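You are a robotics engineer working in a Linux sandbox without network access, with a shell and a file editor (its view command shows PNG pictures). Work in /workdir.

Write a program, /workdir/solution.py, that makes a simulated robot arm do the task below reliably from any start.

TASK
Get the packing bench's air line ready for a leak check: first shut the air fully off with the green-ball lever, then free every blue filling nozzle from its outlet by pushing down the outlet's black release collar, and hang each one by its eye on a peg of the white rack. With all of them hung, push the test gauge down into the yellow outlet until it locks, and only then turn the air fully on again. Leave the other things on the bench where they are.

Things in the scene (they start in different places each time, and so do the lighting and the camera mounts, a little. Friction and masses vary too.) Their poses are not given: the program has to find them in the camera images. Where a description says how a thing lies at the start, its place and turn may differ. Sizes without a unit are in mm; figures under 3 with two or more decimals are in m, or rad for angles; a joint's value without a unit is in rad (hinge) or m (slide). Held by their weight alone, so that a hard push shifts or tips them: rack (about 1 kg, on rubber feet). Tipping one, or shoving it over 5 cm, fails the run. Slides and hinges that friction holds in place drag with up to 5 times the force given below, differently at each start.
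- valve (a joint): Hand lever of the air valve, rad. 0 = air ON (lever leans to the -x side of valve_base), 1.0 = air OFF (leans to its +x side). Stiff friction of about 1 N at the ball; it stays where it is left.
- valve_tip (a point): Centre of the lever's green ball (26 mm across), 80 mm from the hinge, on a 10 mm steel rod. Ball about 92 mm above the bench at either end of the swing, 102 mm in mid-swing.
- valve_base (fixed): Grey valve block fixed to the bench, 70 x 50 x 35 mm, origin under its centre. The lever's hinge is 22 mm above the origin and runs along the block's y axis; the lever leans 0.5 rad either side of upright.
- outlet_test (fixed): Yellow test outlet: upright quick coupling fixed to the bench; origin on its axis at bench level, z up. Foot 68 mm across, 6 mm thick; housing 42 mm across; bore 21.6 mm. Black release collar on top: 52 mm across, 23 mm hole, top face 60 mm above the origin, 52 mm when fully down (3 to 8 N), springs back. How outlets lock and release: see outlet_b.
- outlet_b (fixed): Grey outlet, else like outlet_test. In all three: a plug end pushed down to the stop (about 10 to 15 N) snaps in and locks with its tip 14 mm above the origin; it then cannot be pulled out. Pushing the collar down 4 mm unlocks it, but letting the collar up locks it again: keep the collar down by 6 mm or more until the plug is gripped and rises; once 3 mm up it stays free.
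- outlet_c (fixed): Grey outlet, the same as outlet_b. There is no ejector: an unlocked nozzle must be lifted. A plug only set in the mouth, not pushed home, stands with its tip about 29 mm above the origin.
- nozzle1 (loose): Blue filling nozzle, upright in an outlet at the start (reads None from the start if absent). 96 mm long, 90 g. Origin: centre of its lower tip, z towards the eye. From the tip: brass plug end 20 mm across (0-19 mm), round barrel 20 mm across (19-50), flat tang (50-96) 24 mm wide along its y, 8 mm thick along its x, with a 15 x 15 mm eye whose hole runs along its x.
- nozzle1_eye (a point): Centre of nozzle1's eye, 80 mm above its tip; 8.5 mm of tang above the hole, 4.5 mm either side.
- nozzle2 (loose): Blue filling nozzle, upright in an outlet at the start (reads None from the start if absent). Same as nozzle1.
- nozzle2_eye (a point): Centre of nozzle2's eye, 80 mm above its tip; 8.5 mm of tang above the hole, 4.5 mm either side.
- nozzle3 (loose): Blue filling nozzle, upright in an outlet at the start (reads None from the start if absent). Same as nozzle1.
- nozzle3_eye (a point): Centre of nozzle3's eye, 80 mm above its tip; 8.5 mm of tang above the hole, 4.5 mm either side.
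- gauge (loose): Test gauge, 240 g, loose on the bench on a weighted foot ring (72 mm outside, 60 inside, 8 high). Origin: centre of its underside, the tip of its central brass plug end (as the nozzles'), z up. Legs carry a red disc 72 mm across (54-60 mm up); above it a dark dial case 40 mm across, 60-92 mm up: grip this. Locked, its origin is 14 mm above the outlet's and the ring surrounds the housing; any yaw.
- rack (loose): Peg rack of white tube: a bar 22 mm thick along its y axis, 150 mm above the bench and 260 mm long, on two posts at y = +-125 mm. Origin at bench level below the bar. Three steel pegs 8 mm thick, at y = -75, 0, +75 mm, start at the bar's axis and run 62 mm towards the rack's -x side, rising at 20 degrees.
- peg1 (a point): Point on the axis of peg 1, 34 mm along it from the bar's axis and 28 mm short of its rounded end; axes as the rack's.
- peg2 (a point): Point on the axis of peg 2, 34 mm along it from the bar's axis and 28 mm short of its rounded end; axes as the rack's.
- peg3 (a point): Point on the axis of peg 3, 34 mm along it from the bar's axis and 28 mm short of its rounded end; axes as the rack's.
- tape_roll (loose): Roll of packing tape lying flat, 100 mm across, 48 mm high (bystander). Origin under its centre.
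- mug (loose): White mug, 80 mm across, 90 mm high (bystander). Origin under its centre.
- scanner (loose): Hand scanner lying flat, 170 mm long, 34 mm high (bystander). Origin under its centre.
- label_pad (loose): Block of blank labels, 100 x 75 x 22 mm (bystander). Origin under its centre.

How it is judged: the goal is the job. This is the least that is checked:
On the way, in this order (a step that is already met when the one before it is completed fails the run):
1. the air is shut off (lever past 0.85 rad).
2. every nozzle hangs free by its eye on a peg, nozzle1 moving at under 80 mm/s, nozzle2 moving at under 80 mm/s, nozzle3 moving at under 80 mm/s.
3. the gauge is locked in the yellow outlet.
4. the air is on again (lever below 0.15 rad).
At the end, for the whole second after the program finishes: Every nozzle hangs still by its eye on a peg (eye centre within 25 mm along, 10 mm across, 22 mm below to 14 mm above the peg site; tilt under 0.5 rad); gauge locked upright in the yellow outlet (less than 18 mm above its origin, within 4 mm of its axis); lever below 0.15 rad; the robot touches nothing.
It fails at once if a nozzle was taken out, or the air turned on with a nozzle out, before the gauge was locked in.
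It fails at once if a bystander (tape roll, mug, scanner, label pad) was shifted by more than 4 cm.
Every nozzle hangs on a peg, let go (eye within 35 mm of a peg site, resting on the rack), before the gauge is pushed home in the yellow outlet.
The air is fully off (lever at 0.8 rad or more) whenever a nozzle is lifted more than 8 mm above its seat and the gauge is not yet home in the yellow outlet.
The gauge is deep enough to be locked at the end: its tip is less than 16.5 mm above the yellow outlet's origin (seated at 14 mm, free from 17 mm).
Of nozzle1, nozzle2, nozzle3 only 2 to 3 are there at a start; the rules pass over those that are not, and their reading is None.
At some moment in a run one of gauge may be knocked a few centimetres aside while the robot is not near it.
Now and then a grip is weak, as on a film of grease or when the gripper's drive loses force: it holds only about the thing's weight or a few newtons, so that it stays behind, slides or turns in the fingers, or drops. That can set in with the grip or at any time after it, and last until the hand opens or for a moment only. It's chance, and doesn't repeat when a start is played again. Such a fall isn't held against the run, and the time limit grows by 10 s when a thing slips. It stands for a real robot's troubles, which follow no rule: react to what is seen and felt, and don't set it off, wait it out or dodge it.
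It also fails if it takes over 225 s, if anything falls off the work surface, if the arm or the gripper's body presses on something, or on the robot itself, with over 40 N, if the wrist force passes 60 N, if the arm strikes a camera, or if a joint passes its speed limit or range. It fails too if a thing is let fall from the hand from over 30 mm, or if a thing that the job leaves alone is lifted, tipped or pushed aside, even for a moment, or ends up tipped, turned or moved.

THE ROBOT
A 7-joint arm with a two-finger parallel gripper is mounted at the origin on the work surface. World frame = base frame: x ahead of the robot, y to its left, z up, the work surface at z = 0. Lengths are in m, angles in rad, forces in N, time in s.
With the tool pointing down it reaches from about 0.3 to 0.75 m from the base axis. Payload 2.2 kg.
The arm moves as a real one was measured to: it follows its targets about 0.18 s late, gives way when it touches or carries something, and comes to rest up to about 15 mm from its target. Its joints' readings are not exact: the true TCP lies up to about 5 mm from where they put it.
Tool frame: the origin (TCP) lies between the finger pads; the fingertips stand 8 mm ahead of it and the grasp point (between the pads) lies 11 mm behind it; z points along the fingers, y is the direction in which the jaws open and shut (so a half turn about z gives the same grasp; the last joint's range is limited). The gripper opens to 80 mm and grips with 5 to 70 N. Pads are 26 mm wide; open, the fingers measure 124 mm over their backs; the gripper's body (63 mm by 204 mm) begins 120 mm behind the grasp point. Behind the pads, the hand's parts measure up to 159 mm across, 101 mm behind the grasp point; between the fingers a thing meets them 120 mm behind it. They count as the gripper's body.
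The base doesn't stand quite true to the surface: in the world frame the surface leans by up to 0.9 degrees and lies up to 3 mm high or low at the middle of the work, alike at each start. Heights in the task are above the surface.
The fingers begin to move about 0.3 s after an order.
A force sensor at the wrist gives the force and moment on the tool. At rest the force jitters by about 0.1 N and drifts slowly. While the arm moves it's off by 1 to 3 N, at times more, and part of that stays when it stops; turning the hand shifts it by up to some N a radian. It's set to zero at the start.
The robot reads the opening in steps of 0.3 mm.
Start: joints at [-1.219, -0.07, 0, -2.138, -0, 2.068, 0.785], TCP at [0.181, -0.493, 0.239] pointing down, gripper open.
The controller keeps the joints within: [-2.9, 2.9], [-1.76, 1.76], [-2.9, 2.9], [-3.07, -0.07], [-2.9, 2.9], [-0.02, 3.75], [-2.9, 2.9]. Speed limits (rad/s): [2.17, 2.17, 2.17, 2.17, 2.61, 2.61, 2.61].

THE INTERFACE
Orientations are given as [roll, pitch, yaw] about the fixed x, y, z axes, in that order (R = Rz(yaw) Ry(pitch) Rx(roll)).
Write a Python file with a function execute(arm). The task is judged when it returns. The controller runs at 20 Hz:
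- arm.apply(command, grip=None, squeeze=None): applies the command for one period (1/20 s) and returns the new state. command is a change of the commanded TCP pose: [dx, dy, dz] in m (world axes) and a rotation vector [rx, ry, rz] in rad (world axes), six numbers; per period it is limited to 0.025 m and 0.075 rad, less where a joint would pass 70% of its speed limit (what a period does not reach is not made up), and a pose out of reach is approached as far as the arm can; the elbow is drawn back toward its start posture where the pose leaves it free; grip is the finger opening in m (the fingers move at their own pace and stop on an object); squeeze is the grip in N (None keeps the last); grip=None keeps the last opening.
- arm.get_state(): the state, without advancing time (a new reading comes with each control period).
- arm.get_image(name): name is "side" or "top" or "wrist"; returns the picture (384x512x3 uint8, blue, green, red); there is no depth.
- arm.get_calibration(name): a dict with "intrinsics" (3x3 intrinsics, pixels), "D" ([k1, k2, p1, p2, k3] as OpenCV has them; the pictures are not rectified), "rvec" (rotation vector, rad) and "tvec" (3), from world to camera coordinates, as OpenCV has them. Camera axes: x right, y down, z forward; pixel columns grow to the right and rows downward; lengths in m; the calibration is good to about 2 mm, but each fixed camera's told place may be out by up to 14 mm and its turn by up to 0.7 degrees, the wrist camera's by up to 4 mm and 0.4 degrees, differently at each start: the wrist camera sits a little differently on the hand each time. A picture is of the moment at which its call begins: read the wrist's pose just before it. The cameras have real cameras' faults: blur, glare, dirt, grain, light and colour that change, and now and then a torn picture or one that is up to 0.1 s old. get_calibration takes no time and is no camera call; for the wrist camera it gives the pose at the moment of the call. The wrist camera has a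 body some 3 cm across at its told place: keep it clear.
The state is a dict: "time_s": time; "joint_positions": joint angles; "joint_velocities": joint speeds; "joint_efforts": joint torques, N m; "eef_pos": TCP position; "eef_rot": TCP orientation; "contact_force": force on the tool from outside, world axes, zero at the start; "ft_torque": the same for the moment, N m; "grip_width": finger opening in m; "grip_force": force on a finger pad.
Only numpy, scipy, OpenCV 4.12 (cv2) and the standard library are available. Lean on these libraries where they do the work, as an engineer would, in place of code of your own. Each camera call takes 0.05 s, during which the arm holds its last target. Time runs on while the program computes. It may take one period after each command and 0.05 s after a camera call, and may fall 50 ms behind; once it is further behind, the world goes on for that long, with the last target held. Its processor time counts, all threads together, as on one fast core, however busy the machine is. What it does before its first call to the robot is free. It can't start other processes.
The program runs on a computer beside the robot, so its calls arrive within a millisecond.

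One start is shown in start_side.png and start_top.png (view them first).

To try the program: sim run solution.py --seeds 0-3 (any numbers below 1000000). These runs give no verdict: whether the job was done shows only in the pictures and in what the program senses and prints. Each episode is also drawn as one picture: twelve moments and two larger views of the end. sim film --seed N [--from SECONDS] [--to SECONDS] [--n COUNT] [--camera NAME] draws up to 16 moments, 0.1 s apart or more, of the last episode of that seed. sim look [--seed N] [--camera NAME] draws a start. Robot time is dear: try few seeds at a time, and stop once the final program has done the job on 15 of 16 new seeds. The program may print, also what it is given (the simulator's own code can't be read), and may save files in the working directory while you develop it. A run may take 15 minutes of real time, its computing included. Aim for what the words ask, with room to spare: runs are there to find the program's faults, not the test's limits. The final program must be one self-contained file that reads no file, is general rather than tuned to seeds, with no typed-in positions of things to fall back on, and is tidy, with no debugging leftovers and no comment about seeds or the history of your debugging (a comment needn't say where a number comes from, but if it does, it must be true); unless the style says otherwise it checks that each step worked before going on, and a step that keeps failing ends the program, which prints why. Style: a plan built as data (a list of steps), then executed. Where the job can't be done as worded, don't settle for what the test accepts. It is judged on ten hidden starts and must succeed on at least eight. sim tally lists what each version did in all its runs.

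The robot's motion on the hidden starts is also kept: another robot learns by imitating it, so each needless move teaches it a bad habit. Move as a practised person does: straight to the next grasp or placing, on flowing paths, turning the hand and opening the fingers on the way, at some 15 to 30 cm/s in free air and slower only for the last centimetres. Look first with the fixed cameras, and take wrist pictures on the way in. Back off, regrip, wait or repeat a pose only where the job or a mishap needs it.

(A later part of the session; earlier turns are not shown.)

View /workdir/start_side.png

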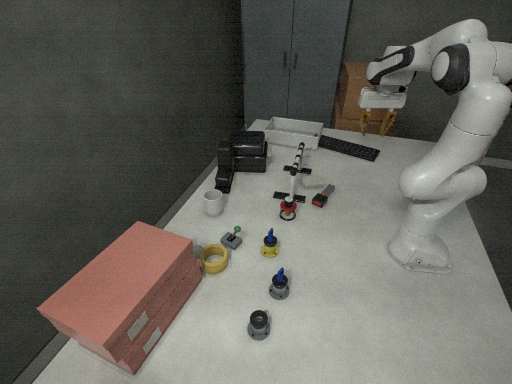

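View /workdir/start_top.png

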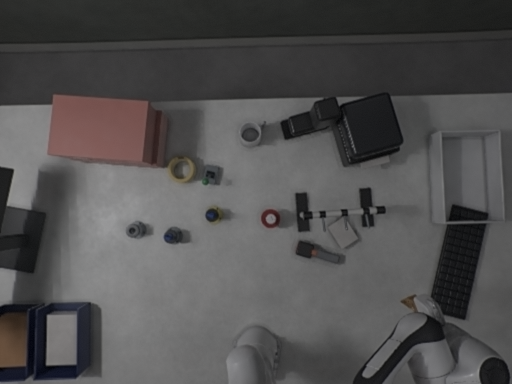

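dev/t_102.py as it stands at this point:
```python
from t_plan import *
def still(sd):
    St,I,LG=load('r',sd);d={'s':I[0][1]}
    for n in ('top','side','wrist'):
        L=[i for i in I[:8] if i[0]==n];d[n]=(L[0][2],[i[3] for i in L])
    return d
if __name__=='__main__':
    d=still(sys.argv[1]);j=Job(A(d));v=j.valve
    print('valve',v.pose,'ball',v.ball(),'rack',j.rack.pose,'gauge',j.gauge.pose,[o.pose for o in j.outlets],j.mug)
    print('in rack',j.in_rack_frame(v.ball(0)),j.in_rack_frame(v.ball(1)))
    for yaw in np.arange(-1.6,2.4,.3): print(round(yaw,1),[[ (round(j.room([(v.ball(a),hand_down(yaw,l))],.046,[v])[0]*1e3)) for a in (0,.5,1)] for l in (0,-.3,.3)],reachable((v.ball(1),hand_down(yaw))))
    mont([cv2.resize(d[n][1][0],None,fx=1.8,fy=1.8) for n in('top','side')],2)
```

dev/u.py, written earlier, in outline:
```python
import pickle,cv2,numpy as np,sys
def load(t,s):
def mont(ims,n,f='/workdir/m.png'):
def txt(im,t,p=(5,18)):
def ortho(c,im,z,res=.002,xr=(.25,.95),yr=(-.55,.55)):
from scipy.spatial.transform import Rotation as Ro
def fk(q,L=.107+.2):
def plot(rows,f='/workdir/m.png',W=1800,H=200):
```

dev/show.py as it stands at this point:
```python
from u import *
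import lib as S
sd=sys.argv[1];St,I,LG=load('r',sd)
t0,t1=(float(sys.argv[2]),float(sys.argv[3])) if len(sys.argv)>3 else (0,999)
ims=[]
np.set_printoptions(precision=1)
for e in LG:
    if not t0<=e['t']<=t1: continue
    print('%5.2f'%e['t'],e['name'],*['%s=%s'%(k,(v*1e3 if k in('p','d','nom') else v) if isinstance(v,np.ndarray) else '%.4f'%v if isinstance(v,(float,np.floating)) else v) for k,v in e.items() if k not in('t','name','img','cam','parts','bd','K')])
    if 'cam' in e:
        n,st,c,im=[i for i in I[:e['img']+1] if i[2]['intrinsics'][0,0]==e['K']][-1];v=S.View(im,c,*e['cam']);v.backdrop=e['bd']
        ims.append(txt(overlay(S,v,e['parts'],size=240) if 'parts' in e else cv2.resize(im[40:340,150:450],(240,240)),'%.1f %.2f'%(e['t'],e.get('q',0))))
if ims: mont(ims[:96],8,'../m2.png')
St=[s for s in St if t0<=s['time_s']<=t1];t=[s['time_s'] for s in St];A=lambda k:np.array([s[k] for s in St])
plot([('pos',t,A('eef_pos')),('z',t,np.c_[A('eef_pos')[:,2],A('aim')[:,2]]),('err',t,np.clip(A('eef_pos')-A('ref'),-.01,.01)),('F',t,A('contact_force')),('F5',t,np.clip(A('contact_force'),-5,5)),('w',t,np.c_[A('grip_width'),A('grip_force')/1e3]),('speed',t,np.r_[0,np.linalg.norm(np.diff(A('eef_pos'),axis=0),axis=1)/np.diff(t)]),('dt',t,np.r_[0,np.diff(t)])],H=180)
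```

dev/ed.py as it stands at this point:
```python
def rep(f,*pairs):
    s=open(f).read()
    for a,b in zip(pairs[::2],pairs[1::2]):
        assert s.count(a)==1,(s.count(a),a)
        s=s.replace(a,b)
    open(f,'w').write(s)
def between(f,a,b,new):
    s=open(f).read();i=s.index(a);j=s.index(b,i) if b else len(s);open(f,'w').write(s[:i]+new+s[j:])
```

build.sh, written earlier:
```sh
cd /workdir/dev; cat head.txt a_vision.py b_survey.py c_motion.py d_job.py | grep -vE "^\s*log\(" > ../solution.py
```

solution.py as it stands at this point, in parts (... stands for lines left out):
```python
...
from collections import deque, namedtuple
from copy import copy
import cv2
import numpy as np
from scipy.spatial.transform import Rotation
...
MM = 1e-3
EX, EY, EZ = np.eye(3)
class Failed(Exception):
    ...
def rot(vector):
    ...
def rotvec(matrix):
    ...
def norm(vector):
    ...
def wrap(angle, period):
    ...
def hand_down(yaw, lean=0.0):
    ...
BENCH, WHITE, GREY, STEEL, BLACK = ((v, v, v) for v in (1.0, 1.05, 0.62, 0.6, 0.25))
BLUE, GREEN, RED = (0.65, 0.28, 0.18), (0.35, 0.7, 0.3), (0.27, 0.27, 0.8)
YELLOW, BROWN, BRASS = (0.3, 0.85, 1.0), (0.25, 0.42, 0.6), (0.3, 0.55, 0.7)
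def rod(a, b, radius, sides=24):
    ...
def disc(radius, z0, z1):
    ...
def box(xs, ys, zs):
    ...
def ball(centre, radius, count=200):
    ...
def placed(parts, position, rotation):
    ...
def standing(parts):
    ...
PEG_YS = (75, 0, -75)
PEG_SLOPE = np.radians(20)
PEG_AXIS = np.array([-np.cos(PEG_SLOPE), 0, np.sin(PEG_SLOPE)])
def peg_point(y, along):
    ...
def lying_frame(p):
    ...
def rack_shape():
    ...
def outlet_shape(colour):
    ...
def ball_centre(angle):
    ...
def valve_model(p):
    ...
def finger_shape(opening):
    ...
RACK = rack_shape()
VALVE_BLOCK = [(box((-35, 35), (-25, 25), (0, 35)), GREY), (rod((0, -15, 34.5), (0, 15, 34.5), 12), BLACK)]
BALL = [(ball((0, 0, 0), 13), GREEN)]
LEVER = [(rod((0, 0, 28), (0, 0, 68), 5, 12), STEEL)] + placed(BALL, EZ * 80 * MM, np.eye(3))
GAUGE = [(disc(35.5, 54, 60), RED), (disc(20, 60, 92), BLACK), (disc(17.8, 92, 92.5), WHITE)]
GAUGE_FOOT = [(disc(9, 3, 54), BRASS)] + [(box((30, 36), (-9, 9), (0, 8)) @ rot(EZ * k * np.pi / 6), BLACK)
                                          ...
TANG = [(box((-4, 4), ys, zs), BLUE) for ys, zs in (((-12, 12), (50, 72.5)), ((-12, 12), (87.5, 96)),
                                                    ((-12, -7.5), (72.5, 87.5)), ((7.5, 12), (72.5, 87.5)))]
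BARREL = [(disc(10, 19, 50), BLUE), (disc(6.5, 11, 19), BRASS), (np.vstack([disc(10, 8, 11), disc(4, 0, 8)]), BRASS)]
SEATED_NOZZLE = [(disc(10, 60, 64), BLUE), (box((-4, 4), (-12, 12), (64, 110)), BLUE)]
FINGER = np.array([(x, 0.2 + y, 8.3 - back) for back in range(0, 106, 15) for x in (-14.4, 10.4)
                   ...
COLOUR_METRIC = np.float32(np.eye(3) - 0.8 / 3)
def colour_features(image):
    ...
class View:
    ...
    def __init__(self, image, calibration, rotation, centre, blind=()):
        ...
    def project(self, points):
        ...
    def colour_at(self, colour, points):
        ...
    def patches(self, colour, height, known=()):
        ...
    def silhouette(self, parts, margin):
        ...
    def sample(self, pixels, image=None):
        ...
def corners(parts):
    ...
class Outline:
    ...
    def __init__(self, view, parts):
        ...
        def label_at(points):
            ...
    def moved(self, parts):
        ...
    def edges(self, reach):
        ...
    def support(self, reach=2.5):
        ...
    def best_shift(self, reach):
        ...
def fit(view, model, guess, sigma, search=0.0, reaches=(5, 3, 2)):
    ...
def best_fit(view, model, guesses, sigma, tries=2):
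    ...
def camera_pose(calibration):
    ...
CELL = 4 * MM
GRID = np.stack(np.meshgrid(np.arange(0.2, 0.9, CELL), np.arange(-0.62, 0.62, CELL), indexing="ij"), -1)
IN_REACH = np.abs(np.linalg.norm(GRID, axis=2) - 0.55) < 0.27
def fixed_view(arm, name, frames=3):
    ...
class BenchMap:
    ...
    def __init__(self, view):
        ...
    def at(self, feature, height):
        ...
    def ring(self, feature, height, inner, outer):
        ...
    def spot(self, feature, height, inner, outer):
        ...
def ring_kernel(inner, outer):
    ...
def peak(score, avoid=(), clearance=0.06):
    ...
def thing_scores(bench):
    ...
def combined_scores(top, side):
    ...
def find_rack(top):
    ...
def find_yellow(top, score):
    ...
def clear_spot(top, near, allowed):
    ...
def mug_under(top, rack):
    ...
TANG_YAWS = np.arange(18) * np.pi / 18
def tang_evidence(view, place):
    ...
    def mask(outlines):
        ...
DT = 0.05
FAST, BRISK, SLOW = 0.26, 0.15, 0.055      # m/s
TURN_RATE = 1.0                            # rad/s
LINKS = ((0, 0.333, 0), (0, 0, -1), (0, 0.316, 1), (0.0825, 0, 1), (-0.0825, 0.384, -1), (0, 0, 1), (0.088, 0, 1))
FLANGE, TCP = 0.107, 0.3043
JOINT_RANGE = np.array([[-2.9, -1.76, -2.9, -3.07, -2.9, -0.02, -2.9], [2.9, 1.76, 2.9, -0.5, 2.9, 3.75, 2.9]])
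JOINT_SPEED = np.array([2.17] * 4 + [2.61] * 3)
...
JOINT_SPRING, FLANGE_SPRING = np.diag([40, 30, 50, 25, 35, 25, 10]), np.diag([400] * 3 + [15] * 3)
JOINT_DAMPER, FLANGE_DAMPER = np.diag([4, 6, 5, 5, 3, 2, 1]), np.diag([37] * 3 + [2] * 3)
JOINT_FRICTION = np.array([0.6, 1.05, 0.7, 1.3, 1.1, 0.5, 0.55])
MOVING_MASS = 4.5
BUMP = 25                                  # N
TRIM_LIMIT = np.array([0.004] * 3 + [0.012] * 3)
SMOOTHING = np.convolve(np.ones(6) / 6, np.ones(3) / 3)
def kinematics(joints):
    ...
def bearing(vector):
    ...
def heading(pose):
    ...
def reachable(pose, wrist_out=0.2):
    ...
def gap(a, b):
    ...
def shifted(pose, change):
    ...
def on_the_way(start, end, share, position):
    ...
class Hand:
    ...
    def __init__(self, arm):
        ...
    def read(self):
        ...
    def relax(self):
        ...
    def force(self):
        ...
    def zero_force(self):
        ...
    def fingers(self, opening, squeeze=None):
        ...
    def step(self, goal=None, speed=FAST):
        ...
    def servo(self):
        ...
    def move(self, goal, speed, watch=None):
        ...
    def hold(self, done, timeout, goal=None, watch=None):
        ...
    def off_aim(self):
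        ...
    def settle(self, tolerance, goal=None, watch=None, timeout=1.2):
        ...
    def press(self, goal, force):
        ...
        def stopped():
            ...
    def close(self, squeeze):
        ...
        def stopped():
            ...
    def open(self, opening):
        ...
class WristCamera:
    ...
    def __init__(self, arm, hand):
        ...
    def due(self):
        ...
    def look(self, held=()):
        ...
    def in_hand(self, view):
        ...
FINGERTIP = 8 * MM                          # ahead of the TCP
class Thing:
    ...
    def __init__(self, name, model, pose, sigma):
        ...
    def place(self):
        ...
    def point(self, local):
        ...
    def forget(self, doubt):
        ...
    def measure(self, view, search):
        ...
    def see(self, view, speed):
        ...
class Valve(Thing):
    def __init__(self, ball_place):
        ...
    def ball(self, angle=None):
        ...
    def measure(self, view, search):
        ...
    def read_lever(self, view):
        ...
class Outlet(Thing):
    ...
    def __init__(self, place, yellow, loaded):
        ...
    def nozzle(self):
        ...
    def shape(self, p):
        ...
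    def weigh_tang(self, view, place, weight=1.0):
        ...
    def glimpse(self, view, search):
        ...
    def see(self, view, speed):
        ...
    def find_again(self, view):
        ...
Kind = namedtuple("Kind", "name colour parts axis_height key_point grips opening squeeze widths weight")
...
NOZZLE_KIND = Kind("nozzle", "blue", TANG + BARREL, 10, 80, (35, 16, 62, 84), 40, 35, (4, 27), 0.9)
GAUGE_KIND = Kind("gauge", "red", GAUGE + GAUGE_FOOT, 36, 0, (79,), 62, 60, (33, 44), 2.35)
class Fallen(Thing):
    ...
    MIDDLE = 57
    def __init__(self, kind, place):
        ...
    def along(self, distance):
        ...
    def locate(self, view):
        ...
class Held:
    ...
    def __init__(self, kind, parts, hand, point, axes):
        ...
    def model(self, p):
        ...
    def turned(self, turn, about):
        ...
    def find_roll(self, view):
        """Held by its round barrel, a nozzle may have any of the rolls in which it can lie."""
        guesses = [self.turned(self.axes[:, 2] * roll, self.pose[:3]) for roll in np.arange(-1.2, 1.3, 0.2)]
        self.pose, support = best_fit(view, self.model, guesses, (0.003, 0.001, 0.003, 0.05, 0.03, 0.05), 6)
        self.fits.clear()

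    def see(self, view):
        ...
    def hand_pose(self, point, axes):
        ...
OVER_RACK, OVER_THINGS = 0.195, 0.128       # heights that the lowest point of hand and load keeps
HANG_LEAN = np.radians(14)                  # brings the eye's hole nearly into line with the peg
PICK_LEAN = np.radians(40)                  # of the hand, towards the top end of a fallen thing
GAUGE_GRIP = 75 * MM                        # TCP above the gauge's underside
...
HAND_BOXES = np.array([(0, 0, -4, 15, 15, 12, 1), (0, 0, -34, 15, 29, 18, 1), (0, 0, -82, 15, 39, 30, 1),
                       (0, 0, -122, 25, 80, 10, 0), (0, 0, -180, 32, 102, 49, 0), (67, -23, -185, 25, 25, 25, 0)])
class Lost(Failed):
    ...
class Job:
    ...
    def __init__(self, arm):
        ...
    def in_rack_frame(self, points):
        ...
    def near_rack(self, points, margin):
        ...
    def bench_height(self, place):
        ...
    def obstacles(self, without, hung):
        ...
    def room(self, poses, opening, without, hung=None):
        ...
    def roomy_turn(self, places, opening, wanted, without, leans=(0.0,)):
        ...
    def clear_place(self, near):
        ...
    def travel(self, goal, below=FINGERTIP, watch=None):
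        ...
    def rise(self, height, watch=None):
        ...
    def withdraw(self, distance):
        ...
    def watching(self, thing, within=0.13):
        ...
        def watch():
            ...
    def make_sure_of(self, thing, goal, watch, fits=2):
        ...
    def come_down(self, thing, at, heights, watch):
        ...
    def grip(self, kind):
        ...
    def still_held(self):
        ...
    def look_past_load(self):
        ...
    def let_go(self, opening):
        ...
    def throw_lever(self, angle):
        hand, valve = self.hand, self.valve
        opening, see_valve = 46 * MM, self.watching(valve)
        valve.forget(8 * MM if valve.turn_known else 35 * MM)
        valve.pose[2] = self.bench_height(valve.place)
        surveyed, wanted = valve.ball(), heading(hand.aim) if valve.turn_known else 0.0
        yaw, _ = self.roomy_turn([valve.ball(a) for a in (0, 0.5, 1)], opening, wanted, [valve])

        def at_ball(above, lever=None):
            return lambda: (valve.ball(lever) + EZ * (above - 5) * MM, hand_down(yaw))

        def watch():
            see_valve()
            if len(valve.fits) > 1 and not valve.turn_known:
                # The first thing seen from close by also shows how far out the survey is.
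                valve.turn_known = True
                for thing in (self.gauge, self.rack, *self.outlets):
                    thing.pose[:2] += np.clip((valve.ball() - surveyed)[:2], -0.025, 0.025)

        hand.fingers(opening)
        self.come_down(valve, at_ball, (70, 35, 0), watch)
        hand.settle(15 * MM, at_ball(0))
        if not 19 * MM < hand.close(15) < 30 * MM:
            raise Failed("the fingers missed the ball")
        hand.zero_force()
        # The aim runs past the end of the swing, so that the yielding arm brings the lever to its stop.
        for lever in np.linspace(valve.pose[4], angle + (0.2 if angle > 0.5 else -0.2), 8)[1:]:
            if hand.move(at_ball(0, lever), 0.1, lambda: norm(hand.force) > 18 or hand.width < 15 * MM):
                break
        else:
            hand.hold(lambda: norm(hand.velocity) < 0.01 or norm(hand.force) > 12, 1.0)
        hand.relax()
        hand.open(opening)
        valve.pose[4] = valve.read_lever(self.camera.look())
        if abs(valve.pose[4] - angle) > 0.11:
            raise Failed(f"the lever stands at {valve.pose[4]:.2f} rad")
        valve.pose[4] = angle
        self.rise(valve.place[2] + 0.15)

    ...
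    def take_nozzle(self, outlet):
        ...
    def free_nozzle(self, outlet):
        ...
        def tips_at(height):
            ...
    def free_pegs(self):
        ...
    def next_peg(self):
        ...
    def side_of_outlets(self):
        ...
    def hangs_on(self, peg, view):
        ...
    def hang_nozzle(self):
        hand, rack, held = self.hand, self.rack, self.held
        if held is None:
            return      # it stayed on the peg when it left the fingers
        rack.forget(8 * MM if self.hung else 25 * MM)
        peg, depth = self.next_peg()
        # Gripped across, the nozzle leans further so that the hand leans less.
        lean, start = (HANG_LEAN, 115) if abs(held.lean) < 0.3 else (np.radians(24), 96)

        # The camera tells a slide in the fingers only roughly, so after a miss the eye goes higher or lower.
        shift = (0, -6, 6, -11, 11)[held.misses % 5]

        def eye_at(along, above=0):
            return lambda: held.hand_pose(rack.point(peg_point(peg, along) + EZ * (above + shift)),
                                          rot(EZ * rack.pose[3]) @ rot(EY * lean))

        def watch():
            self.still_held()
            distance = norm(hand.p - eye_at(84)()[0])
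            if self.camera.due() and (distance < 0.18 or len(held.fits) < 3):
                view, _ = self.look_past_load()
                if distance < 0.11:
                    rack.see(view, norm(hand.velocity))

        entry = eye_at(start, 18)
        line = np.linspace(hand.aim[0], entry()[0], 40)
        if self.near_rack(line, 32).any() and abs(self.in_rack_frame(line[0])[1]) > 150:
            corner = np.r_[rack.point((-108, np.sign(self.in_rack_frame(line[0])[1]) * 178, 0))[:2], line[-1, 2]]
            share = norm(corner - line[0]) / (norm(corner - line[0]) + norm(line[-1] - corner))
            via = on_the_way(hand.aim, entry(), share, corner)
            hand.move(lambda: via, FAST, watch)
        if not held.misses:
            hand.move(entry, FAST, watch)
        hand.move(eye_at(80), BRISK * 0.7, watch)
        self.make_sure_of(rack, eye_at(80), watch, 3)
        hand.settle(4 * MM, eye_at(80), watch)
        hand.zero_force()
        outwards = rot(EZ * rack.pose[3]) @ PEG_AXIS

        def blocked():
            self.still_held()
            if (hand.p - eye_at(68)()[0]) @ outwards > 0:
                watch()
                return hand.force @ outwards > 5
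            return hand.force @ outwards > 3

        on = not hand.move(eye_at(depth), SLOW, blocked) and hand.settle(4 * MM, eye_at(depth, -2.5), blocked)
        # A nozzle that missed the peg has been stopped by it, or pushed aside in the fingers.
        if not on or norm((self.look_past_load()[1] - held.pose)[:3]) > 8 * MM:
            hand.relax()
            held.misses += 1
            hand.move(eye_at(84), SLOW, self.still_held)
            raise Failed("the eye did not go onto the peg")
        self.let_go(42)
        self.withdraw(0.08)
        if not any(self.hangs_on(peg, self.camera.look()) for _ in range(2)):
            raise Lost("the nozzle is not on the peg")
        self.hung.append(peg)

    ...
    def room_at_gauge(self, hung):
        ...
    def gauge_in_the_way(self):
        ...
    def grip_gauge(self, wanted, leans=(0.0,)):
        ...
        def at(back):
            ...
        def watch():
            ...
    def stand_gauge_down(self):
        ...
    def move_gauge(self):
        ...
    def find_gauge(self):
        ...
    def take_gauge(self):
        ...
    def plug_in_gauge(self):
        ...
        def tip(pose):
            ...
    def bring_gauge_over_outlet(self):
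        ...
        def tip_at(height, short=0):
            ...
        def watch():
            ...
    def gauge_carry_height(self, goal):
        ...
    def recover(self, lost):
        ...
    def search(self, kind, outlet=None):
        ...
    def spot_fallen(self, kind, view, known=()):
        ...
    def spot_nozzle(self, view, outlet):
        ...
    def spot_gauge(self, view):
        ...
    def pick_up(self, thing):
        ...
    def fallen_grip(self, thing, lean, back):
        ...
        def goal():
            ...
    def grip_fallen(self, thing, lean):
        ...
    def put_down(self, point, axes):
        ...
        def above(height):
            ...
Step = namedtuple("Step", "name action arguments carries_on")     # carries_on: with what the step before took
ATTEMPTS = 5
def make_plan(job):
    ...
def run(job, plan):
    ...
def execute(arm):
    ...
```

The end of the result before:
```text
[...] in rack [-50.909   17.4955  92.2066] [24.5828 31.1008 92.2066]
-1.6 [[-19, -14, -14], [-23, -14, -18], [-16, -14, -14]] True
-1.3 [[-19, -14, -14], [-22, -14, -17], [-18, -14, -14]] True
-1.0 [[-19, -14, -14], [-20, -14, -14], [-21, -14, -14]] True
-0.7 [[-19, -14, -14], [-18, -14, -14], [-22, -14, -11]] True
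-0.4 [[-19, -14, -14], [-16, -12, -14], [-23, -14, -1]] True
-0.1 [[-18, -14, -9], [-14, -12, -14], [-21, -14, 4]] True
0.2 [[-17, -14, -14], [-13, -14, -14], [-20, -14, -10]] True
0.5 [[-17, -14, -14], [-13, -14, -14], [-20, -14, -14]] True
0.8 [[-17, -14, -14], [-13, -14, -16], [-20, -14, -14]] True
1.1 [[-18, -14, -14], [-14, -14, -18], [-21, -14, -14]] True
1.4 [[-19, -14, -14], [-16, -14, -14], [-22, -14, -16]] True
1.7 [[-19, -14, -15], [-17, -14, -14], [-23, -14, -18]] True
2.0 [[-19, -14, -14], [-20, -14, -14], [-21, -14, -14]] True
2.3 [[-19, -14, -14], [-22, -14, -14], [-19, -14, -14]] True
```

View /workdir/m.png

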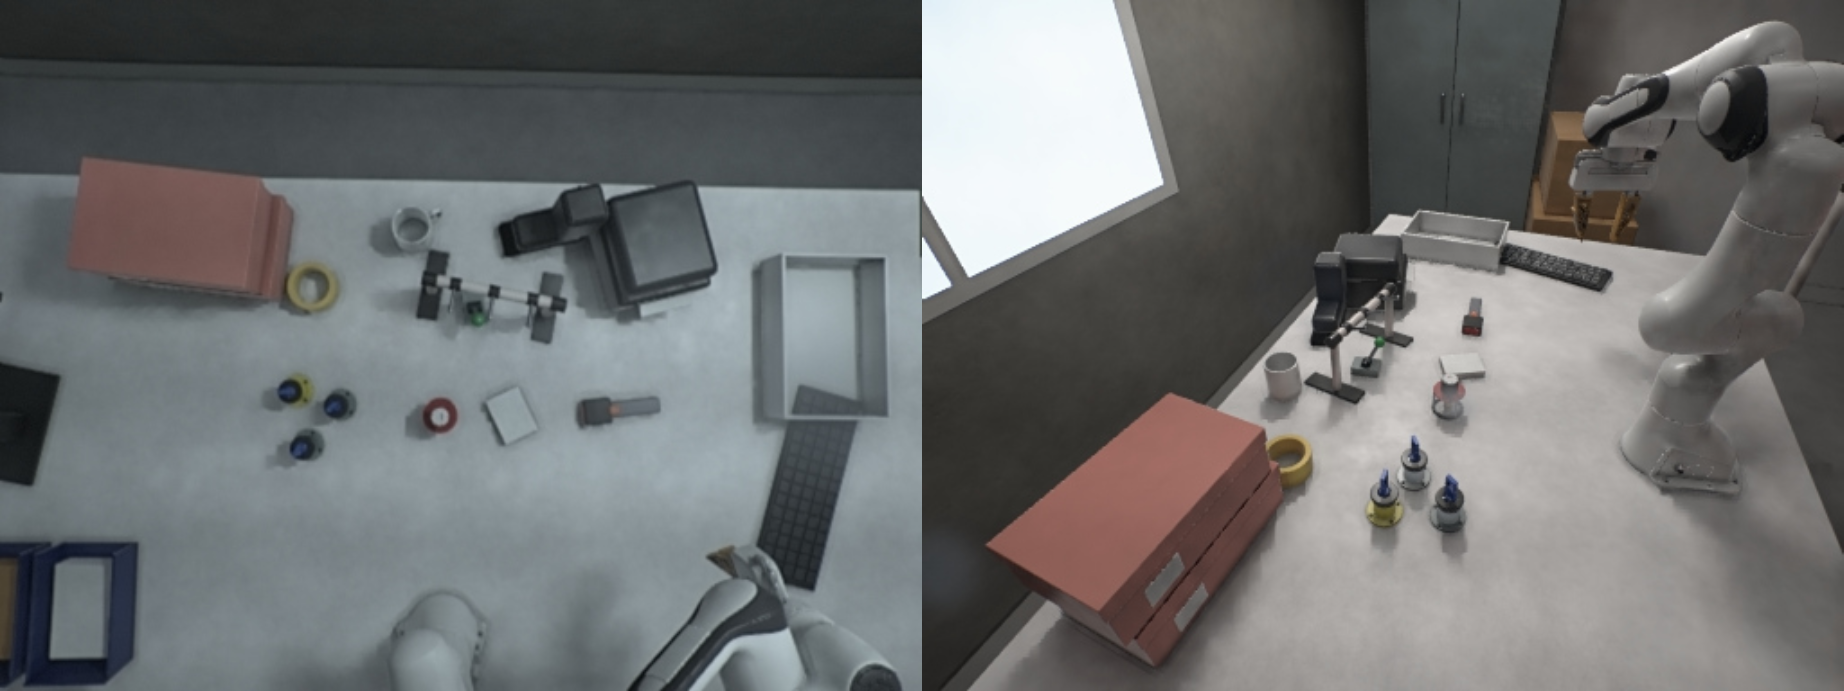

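```bash
cd /workdir/dev; cat > t_102b.py <<'E'
from t_102 import *
import itertools,time
d=still('102');j=Job(A(d));v=j.valve;j.mug=None
for cam in ('top','side'):
    view=fixed_view(A(d),cam);view.blind=standing(RACK)(j.rack.pose) if cam=='top' else []
    c,q=fit(view,standing(BALL),(*v.ball(),0),(.01,.01,0,0),.03,(2,))
    print(cam,c,q,[(round(y,1),round(Outline(view,valve_model(np.r_[c[:3]-rot(EZ*y)@ball_centre(0)*MM,y,0])).support(2),2)) for y in np.arange(-.6,.61,.1)])
S.HAND_BOXES=np.array([(0,0,0,14,10,8,1),(0,0,-16,14,19,8,1),(0,0,-33,14,25,9,1),(0,0,-52,14,32,10,1),(0, 0, -87, 15, 39, 25, 1),(0, 0, -122, 25, 80, 10, 0), (0, 0, -180, 32, 102, 49, 0), (67, -23, -185, 25, 25, 25, 0)])
b=v.ball()
for vy in (0,-.2,-.4):
  v.pose[3]=vy;v.pose[:3]=b-rot(EZ*vy)@ball_centre(0)*MM
  for hung in ((),(75,0,-75),(75,-75),(0,-75)):
    opts=[(y,l) for y in np.arange(-1.6,2.4,.1) for l in np.arange(-1.2,.7,.1)]
    R=[hand_down(*o) for o in opts]
    room=np.min([j.room([(v.ball(a)-r[:,2]*bk,r) for r in R],op,[v],hung) for a,bk,op in ((0,0,.036),(0,.04,.036),(.5,0,.024),(1,0,.036),(1,.04,.036))],0)
    for k in np.argsort(-room)[:200]:
        if all(reachable((v.ball(a)-R[k][:,2]*bk,R[k])) for a,bk in((0,0),(0,.1),(1,0))): print(vy,hung,np.round(opts[k],1),round(room[k]*1e3,1),'best any',np.round(opts[np.argmax(room)],1),round(room.max()*1e3));break
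E
python3 t_102b.py
```

```text
top [ 0.656  -0.06    0.0922  0.    ] 0.0 [(np.float64(-0.6), 0.38), (np.float64(-0.5), 0.37), (np.float64(-0.4), 0.46), (np.float64(-0.3), 0.44), (np.float64(-0.2), 0.45), (np.float64(-0.1), 0.41), (np.float64(-0.0), 0.36), (np.float64(0.1), 0.46), (np.float64(0.2), 0.57), (np.float64(0.3), 0.55), (np.float64(0.4), 0.41), (np.float64(0.5), 0.45), (np.float64(0.6), 0.39)]
side [ 0.6471 -0.0065  0.0922  0.    ] 0.9312742959980944 [(np.float64(-0.6), 0.53), (np.float64(-0.5), 0.55), (np.float64(-0.4), 0.48), (np.float64(-0.3), 0.51), (np.float64(-0.2), 0.48), (np.float64(-0.1), 0.51), (np.float64(-0.0), 0.51), (np.float64(0.1), 0.54), (np.float64(0.2), 0.45), (np.float64(0.3), 0.42), (np.float64(0.4), 0.38), (np.float64(0.5), 0.38), (np.float64(0.6), 0.38)]
0 () [ 0.1 -1.2] 0.3 best any [-0.2 -1.2] 16
0 (75, 0, -75) [ 0.5 -1.1] -13.0 best any [-1.1 -1.2] -13
0 (75, -75) [ 0.1 -1.2] -5.0 best any [ 0.1 -1.2] -5
0 (0, -75) [ 0.5 -1.1] -13.0 best any [-0.7 -1.2] -12
-0.2 () [ 0.1 -1.2] 3.4 best any [-0.2 -1.2] 14
-0.2 (75, 0, -75) [ 0.5 -1.1] -13.0 best any [-0.9 -1.2] -13
-0.2 (75, -75) [ 0.1 -1.2] 0.4 best any [ 0.1 -1.2] 0
-0.2 (0, -75) [ 0.5 -1.1] -13.0 best any [-0.9 -1.2] -13
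-0.4 () [ 0.1 -1.2] 7.5 best any [-0.2 -1.2] 16
-0.4 (75, 0, -75) [ 0.5 -1.1] -13.0 best any [-0.9 -1.2] -13
-0.4 (75, -75) [ 0.  -0.8] -10.2 best any [-0.2 -1.2] 3
-0.4 (0, -75) [ 0.5 -1.1] -13.0 best any [-0.9 -1.2] -13
```

```bash
cd /workdir/dev; cat > ends.py <<'E'
from u import *
import glob,re
ims=[]
for sd in sys.argv[1:]:
    f=max(glob.glob('/workdir/pics/film_*_%s.png'%sd),key=lambda f:int(f.split('_')[-2]));im=cv2.imread(f)[675:]
    ims.append(txt(np.hstack([cv2.resize(im[100:380,170:520],(400,320)),cv2.resize(im[130:340,720:1110],(594,320),interpolation=cv2.INTER_CUBIC)]),sd))
mont(ims,2)
E
python3 ends.py 100 101 103; cp ../m.png a.png; python3 show.py 101 26 46 >/dev/null
```

View /workdir/dev/a.png

View /workdir/m.png

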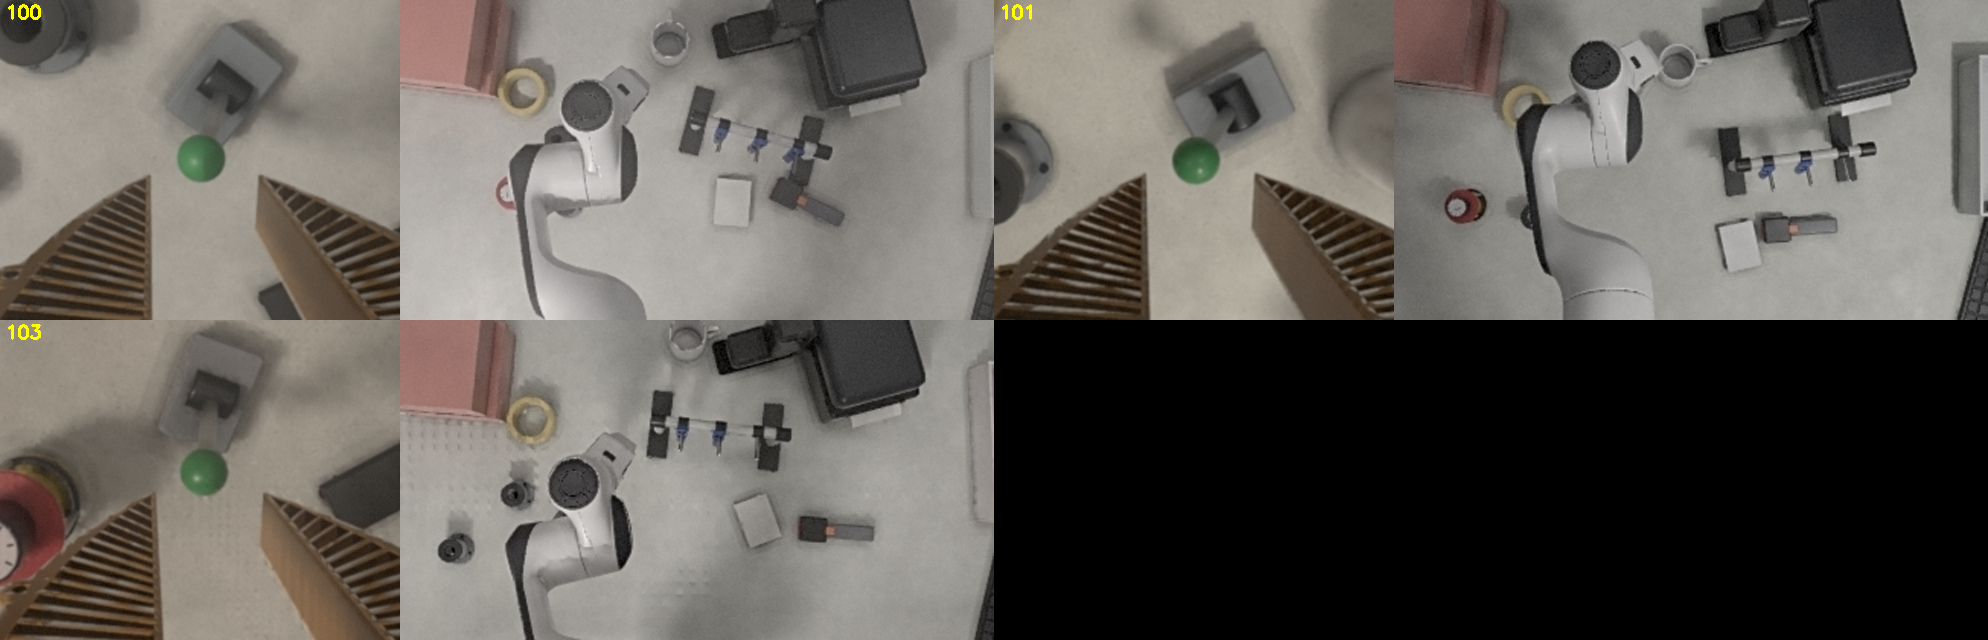

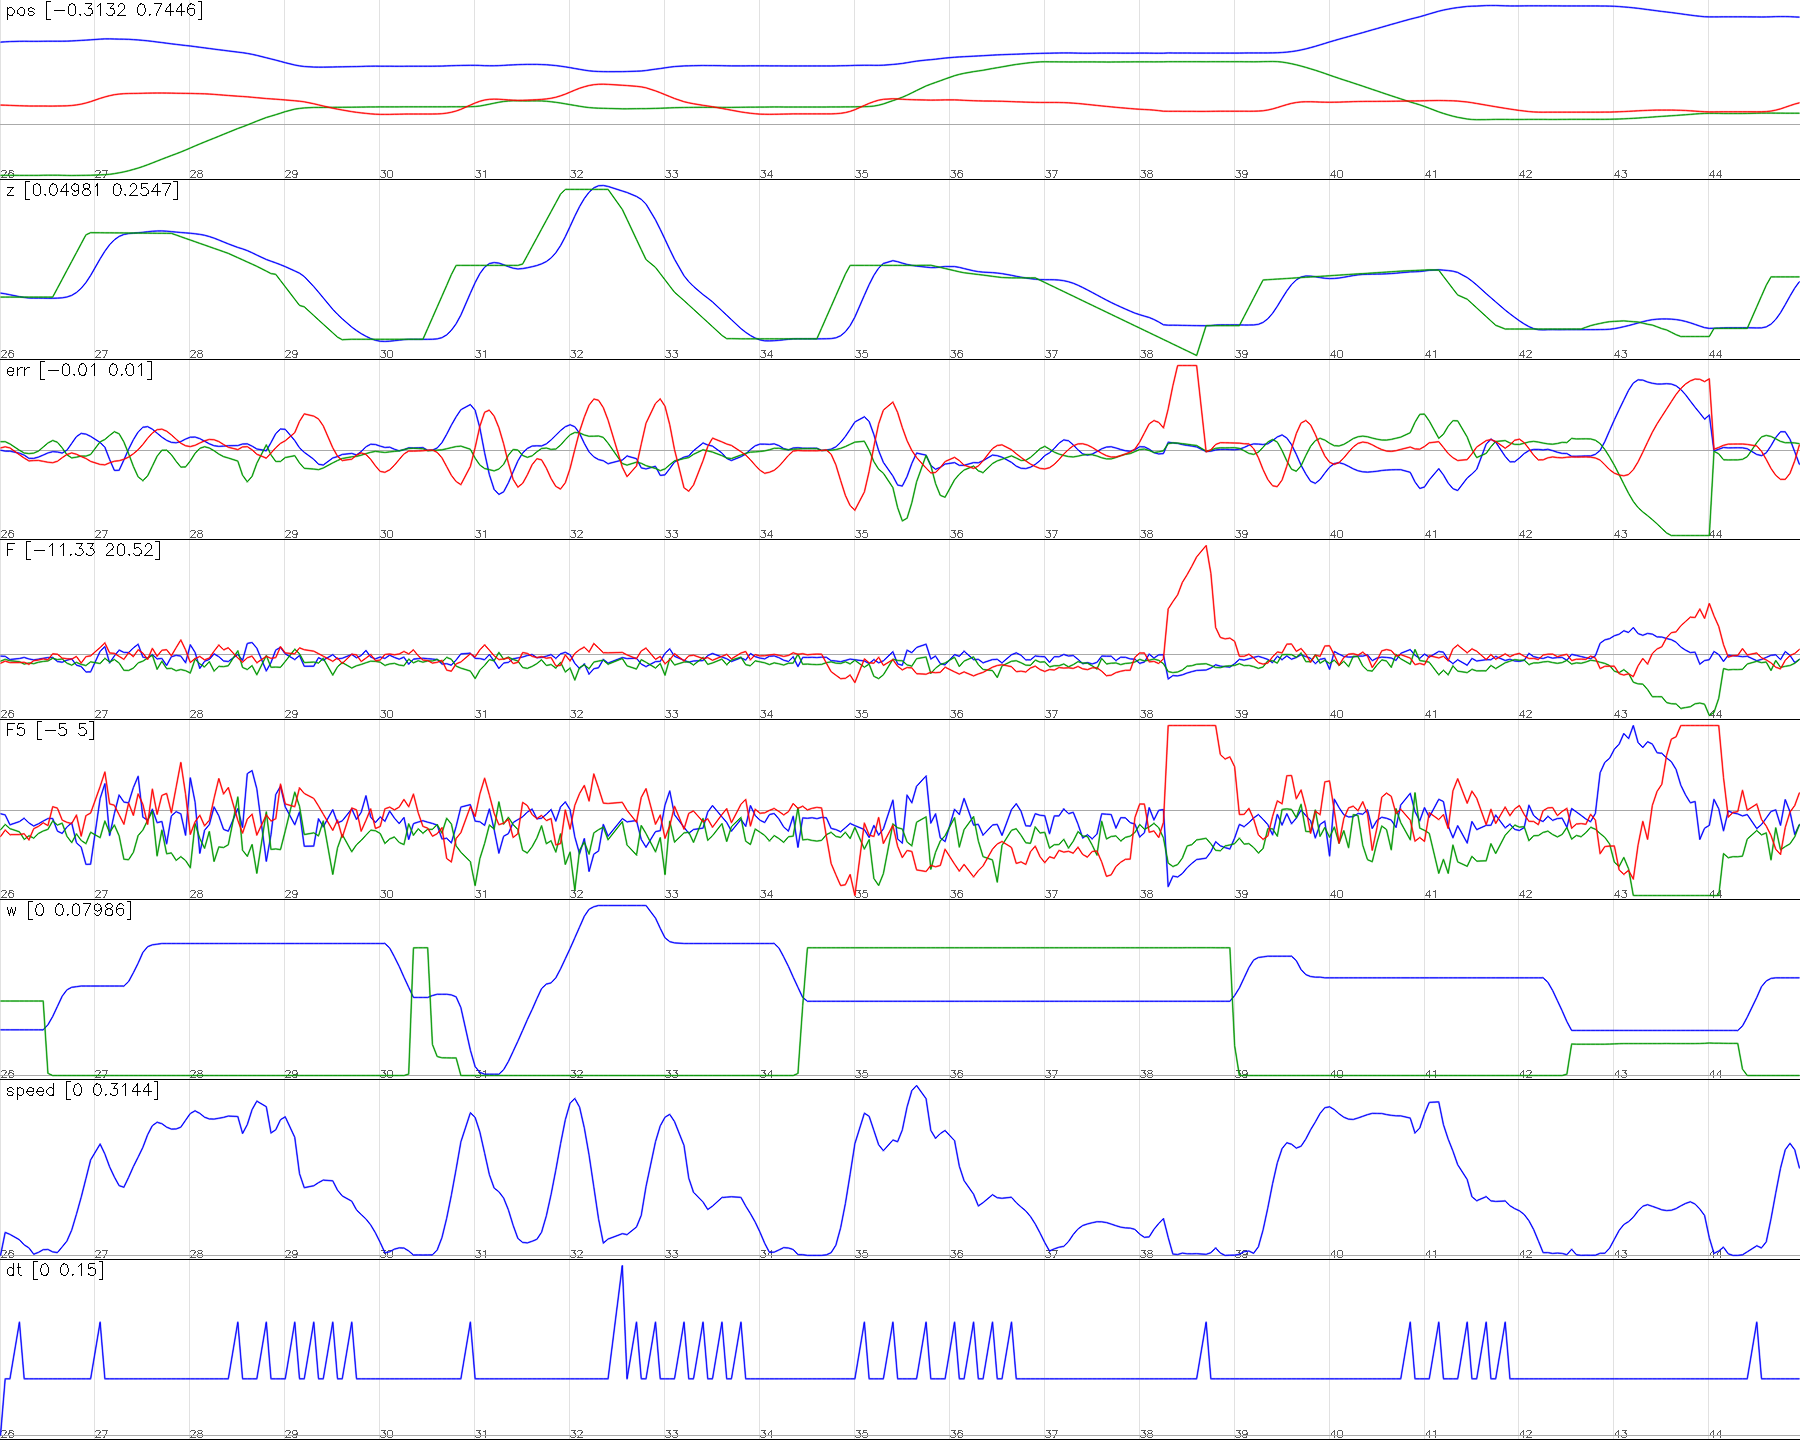

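```bash
cd /workdir/dev; python3 - <<'E'
from u import *
np.set_printoptions(precision=1)
for sd in (100,101,103,19,4):
    St,I,LG=load('r',sd);t=np.array([s['time_s'] for s in St]);A=lambda k:np.array([s[k] for s in St]);P=A('eef_pos');F=A('contact_force')
    h=[e for e in LG if e['name']=='home'][-1];k=np.searchsorted(t,h['t'])-1
    print(sd,'tip/force',' '.join('%.0f:%.0f'%((P[i,2]-P[k,2])*1e3+h['tip'][2],F[i,2]) for i in range(k-24,k+1)))
    for e in LG:
        if e['name']=='lever':
            v=[x['p'][3] for x in LG if x['name']=='valve' and x['seen'] and e['t']-5<x['t']<e['t']]
            m=(t>e['t']-2.5)&(t<e['t']-.3)&(A('grip_force')>5);d=P[m][-1]-P[m][0];d*=np.sign(d[0])
            print('   yaws',np.round(v,2).tolist(),'travel yaw %.2f len %.0f'%(np.arctan2(d[1],d[0]),np.linalg.norm(d)*1e3),'Fy %.1f'%np.abs(F[m,1]-F[m,1][3]).max())
E
```

```text
100 tip/force 60:-3 58:-3 55:-2 52:-2 48:-2 45:-3 42:-2 40:-2 37:-3 35:-3 32:-3 29:-2 27:-0 26:0 24:1 22:-1 19:-2 16:-1 13:15 14:10 14:11 14:14 13:15 13:16 13:18
   yaws [0.17, 0.19, 0.21, 0.21, 0.21] travel yaw 0.21 len 78 Fy 6.9
   yaws [0.2, 0.19, 0.19, 0.21, 0.21] travel yaw 0.22 len 78 Fy 3.0
101 tip/force 58:-3 55:-3 52:-2 49:-2 46:-3 43:-4 40:-4 37:-3 34:-3 32:-3 29:-3 27:-0 25:0 23:0 22:-1 19:-1 16:-2 13:-1 12:9 12:10 12:11 12:14 12:15 12:17 12:18
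   yaws [-0.41, -0.42, -0.41, -0.4] travel yaw -0.48 len 77 Fy 3.7
   yaws [-0.5, -0.55, -0.59, -0.6, -0.61] travel yaw -0.49 len 77 Fy 10.0
103 tip/force 63:-2 61:-1 58:-1 55:-2 51:-2 48:-2 46:-2 43:-3 40:-2 38:-2 35:-2 32:-1 30:-1 27:-0 25:1 23:1 21:-0 19:0 16:-0 13:-0 11:20 11:14 11:16 11:18 11:20
   yaws [0.6, 0.61, 0.6, 0.59] travel yaw 0.54 len 74 Fy 7.4
   yaws [0.55, 0.5, 0.51, 0.53, 0.53, 0.53] travel yaw 0.58 len 78 Fy 2.7
19 tip/force 64:-3 61:-3 59:-2 56:-2 53:-3 50:-2 47:-3 44:-4 41:-2 39:-2 36:-3 33:-2 31:-3 28:-1 26:-0 24:0 22:-2 20:-2 17:-1 14:-2 12:20 12:12 12:14 12:16 12:19
   yaws [-0.34, -0.22, -0.23, -0.24, -0.23] travel yaw -0.28 len 76 Fy 3.9
   yaws [-0.26, -0.27, -0.29, -0.29] travel yaw -0.26 len 71 Fy 5.9
4 tip/force 58:-3 56:-3 53:-1 50:-3 48:-2 45:-2 42:-1 39:-2 36:-2 33:-2 30:-2 28:-2 26:0 24:1 23:-1 21:-2 18:-2 14:-3 11:15 11:9 11:11 11:12 11:15 11:17 11:18
   yaws [-0.04, -0.0, 0.06, 0.03, 0.03] travel yaw 0.01 len 78 Fy 7.8
   yaws [-0.03, -0.05, -0.06, -0.06] travel yaw 0.02 len 76 Fy 7.9
```

```bash
cd /workdir/dev; python3 - <<'E'
from ed import *
rep('d_job.py','''        hand.zero_force()
        # The aim runs''','''        hand.zero_force()
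        start = hand.p
        # The aim runs''','''        valve.pose[4] = angle
''','''        valve.pose[4], swing = angle, hand.p - start
        if angle > 0.5 and norm(swing) > 0.06:
            valve.pose[3], valve.sigma = bearing(swing), (0.002, 0.002, 0.001, 0, 0)    # truer than as seen
''','''self.pose, support = best_fit(view, self.model, guesses, (0.003, 0.001, 0.003, 0.05, 0.03, 0.05), 6)
        log('roll', p=self.pose, q=support,''','''self.pose, _ = best_fit(view, self.model, guesses, (0.003, 0.001, 0.003, 0.05, 0.03, 0.05), 6)
        log('roll', p=self.pose,''')
E
bash build.sh; cd ..; awk 'length>120{print FNR}' solution.py; grep -n "#" solution.py | grep -v -- "-----" | cut -c1-150; sim run solution.py --seeds 200-203; cd dev; python3 ends.py 200 201 202 203
```

View /workdir/m.png

```text
48:# A shape is a list of convex parts: (corner points, colour relative to the bench).
153:# Colour differences count for more than differences of brightness, which shadows also make.
171:        self.blind, self.backdrop = list(blind), []     # known parts before and behind what is looked for
500:FAST, BRISK, SLOW = 0.26, 0.15, 0.055      # m/s
501:TURN_RATE = 1.0                            # rad/s
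506:# The arm behaves as springs and dampers at the joints and at the flange, with dry friction in the joints.
511:BUMP = 25                                  # N
549:            # With the wrist near the base's axis, the elbow would swing round.
616:        # The controller uses part of the joints' speed to draw a displaced elbow back.
624:                    way[3:] = EZ * turn     # the way round that the last joint allows
649:            # Held back from below: limit the push, and cancel the sideways force that the springs add.
657:            # An error that stays in free air comes from commands that the controller cut short.
767:FINGERTIP = 8 * MM                          # ahead of the TCP
835:        self.raised = 0.0       # of a nozzle that has dropped back into the mouth
878:# Sizes in mm. The key point is the one that must be brought to its goal. The grips, best first, are
879:# the places along the axis by which it can be taken when it has fallen.
913:        # Closing has centred it between the jaws and squared it to them.
917:        self.lean = -np.arctan2(self.axes[0, 2], -self.axes[2, 2])      # of the hand, when the thing is upright
952:        turn = self.pose[3:] * np.clip(norm(self.pose[3:]) / 0.06 - 1, 0, 1)    # a slight turn is noise
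959:OVER_RACK, OVER_THINGS = 0.195, 0.128       # heights that the lowest point of hand and load keeps
960:HANG_LEAN = np.radians(14)                  # brings the eye's hole nearly into line with the peg
961:PICK_LEAN = np.radians(40)                  # of the hand, towards the top end of a fallen thing
962:GAUGE_GRIP = 75 * MM                        # TCP above the gauge's underside
963:# The hand as boxes in the tool frame, in mm: centre, half size, and whether it widens with the opening.
1004:    # ---- room and routes
1083:    # ---- looking and holding on the way
1124:    # ---- the lever
1140:                # The first thing seen from close by also shows how far out the survey is.
1152:        # The aim runs past the end of the swing, so that the yielding arm brings the lever to its stop.
1165:            valve.pose[3], valve.sigma = bearing(swing), (0.002, 0.002, 0.001, 0, 0)    # truer than as seen
1168:    # ---- the nozzles
1203:        # The pads give a little, so that less of the tang's width shows.
1237:            return      # it stayed on the peg when it left the fingers
1240:        # Gripped across, the nozzle leans further so that the hand leans less.
1243:        # The camera tells a slide in the fingers only roughly, so after a miss the eye goes higher or lower.
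1281:        # A nozzle that missed the peg has been stopped by it, or pushed aside in the fingers.
1293:    # ---- the gauge
1337:        # A hand that leans across the arm's plane leaves the arm most freedom.
1385:            hand.hold(lambda: False, 0.5)       # for the push to die away
1397:        # The camera sees past the gauge best when it is on the leading side.
1426:    # ---- after a mishap
1437:                self.withdraw(0.02)     # shut fingers may be in an outlet's mouth
1505:            if rooms[thing.grip_at] < -10 * MM:     # the tips are slimmer than their box
1509:            # Tilted well off its edge, the tang falls flat.
1525:            # The fingertips' lower corners come down to the bench.
1571:Step = namedtuple("Step", "name action arguments carries_on")     # carries_on: with what the step before took
seed 200: ran (43.85 s, 0.2 s of it while the program computed)
  peaks (forces smoothed over 0.04 s; joint_speed as a share of its limit): {'wrist_N': 23.39, 'joint_speed': 0.52}
  printed:
      0.0 s  shut the air off
      7.0 s  take the nozzle of the grey outlet
     11.9 s  hang the nozzle
     16.9 s  take the nozzle of the yellow outlet
     22.9 s  hang the nozzle
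     28.6 s  take the gauge
     31.4 s  push the gauge home
     36.9 s  turn the air on
     42.5 s  done
seed 201: ran (51.43 s, 0.23 s of it while the program computed)
  peaks (forces smoothed over 0.04 s; joint_speed as a share of its limit): {'wrist_N': 21.86, 'joint_speed': 0.56}
  printed:
      0.0 s  shut the air off
      6.8 s  move the gauge clear of the rack
     19.5 s  take the nozzle of the grey outlet
     24.2 s  hang the nozzle
     27.9 s  take the nozzle of the grey outlet
     32.6 s  hang the nozzle
     37.3 s  take the gauge
     40.2 s  push the gauge home
     44.6 s  turn the air on
     50.1 s  done
seed 202: ran (53.88 s, 0.12 s of it while the program computed)
  peaks (forces smoothed over 0.04 s; joint_speed as a share of its limit): {'wrist_N': 18.04, 'joint_speed': 0.46}
  printed:
      0.0 s  shut the air off
      7.0 s  take the nozzle of the grey outlet
     11.1 s  hang the nozzle
     15.0 s  take the nozzle of the grey outlet
     20.5 s  hang the nozzle
     24.8 s    failed: the eye did not go onto the peg
     24.8 s  hang the nozzle
     26.3 s    failed: the eye did not go onto the peg
     26.3 s  hang the nozzle
     27.6 s    failed: the eye did not go onto the peg
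     27.6 s  hang the nozzle
     30.2 s    failed: the nozzle is not on the peg
     30.8 s  take the nozzle of the grey outlet
     32.8 s    failed: the fallen nozzle lies where the hand has no room
     32.9 s  take the nozzle of the grey outlet
     37.8 s    failed: the nozzle is nowhere to be seen
     37.9 s  take the nozzle of the grey outlet
     42.7 s    failed: the nozzle is nowhere to be seen
     42.8 s  take the nozzle of the grey outlet
     47.6 s    failed: the nozzle is nowhere to be seen
     47.7 s  take the nozzle of the grey outlet
     52.5 s    failed: the nozzle is nowhere to be seen
    stopped: 'take the nozzle of the grey outlet' failed 5 times; the last time, the nozzle is nowhere to be seen
seed 203: ran (50.88 s, 0.12 s of it while the program computed)
  peaks (forces smoothed over 0.04 s; joint_speed as a share of its limit): {'wrist_N': 21.16, 'joint_speed': 0.43}
  printed:
      0.0 s  shut the air off
      7.0 s  take the nozzle of the grey outlet
     10.8 s  hang the nozzle
     14.4 s  take the nozzle of the grey outlet
     19.1 s  hang the nozzle
     23.6 s  take the nozzle of the yellow outlet
     29.2 s  hang the nozzle
     34.4 s  take the gauge
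     35.4 s    failed: the gauge has moved to where this grip has no room
     36.0 s  take the gauge
     38.4 s  push the gauge home
     44.0 s  turn the air on
     49.6 s  done
seed 200 drawn, picture: /workdir/pics/film_61_200.png
seed 201 drawn, picture: /workdir/pics/film_61_201.png
seed 202 drawn, picture: /workdir/pics/film_61_202.png
seed 203 drawn, picture: /workdir/pics/film_61_203.png
4 run
```

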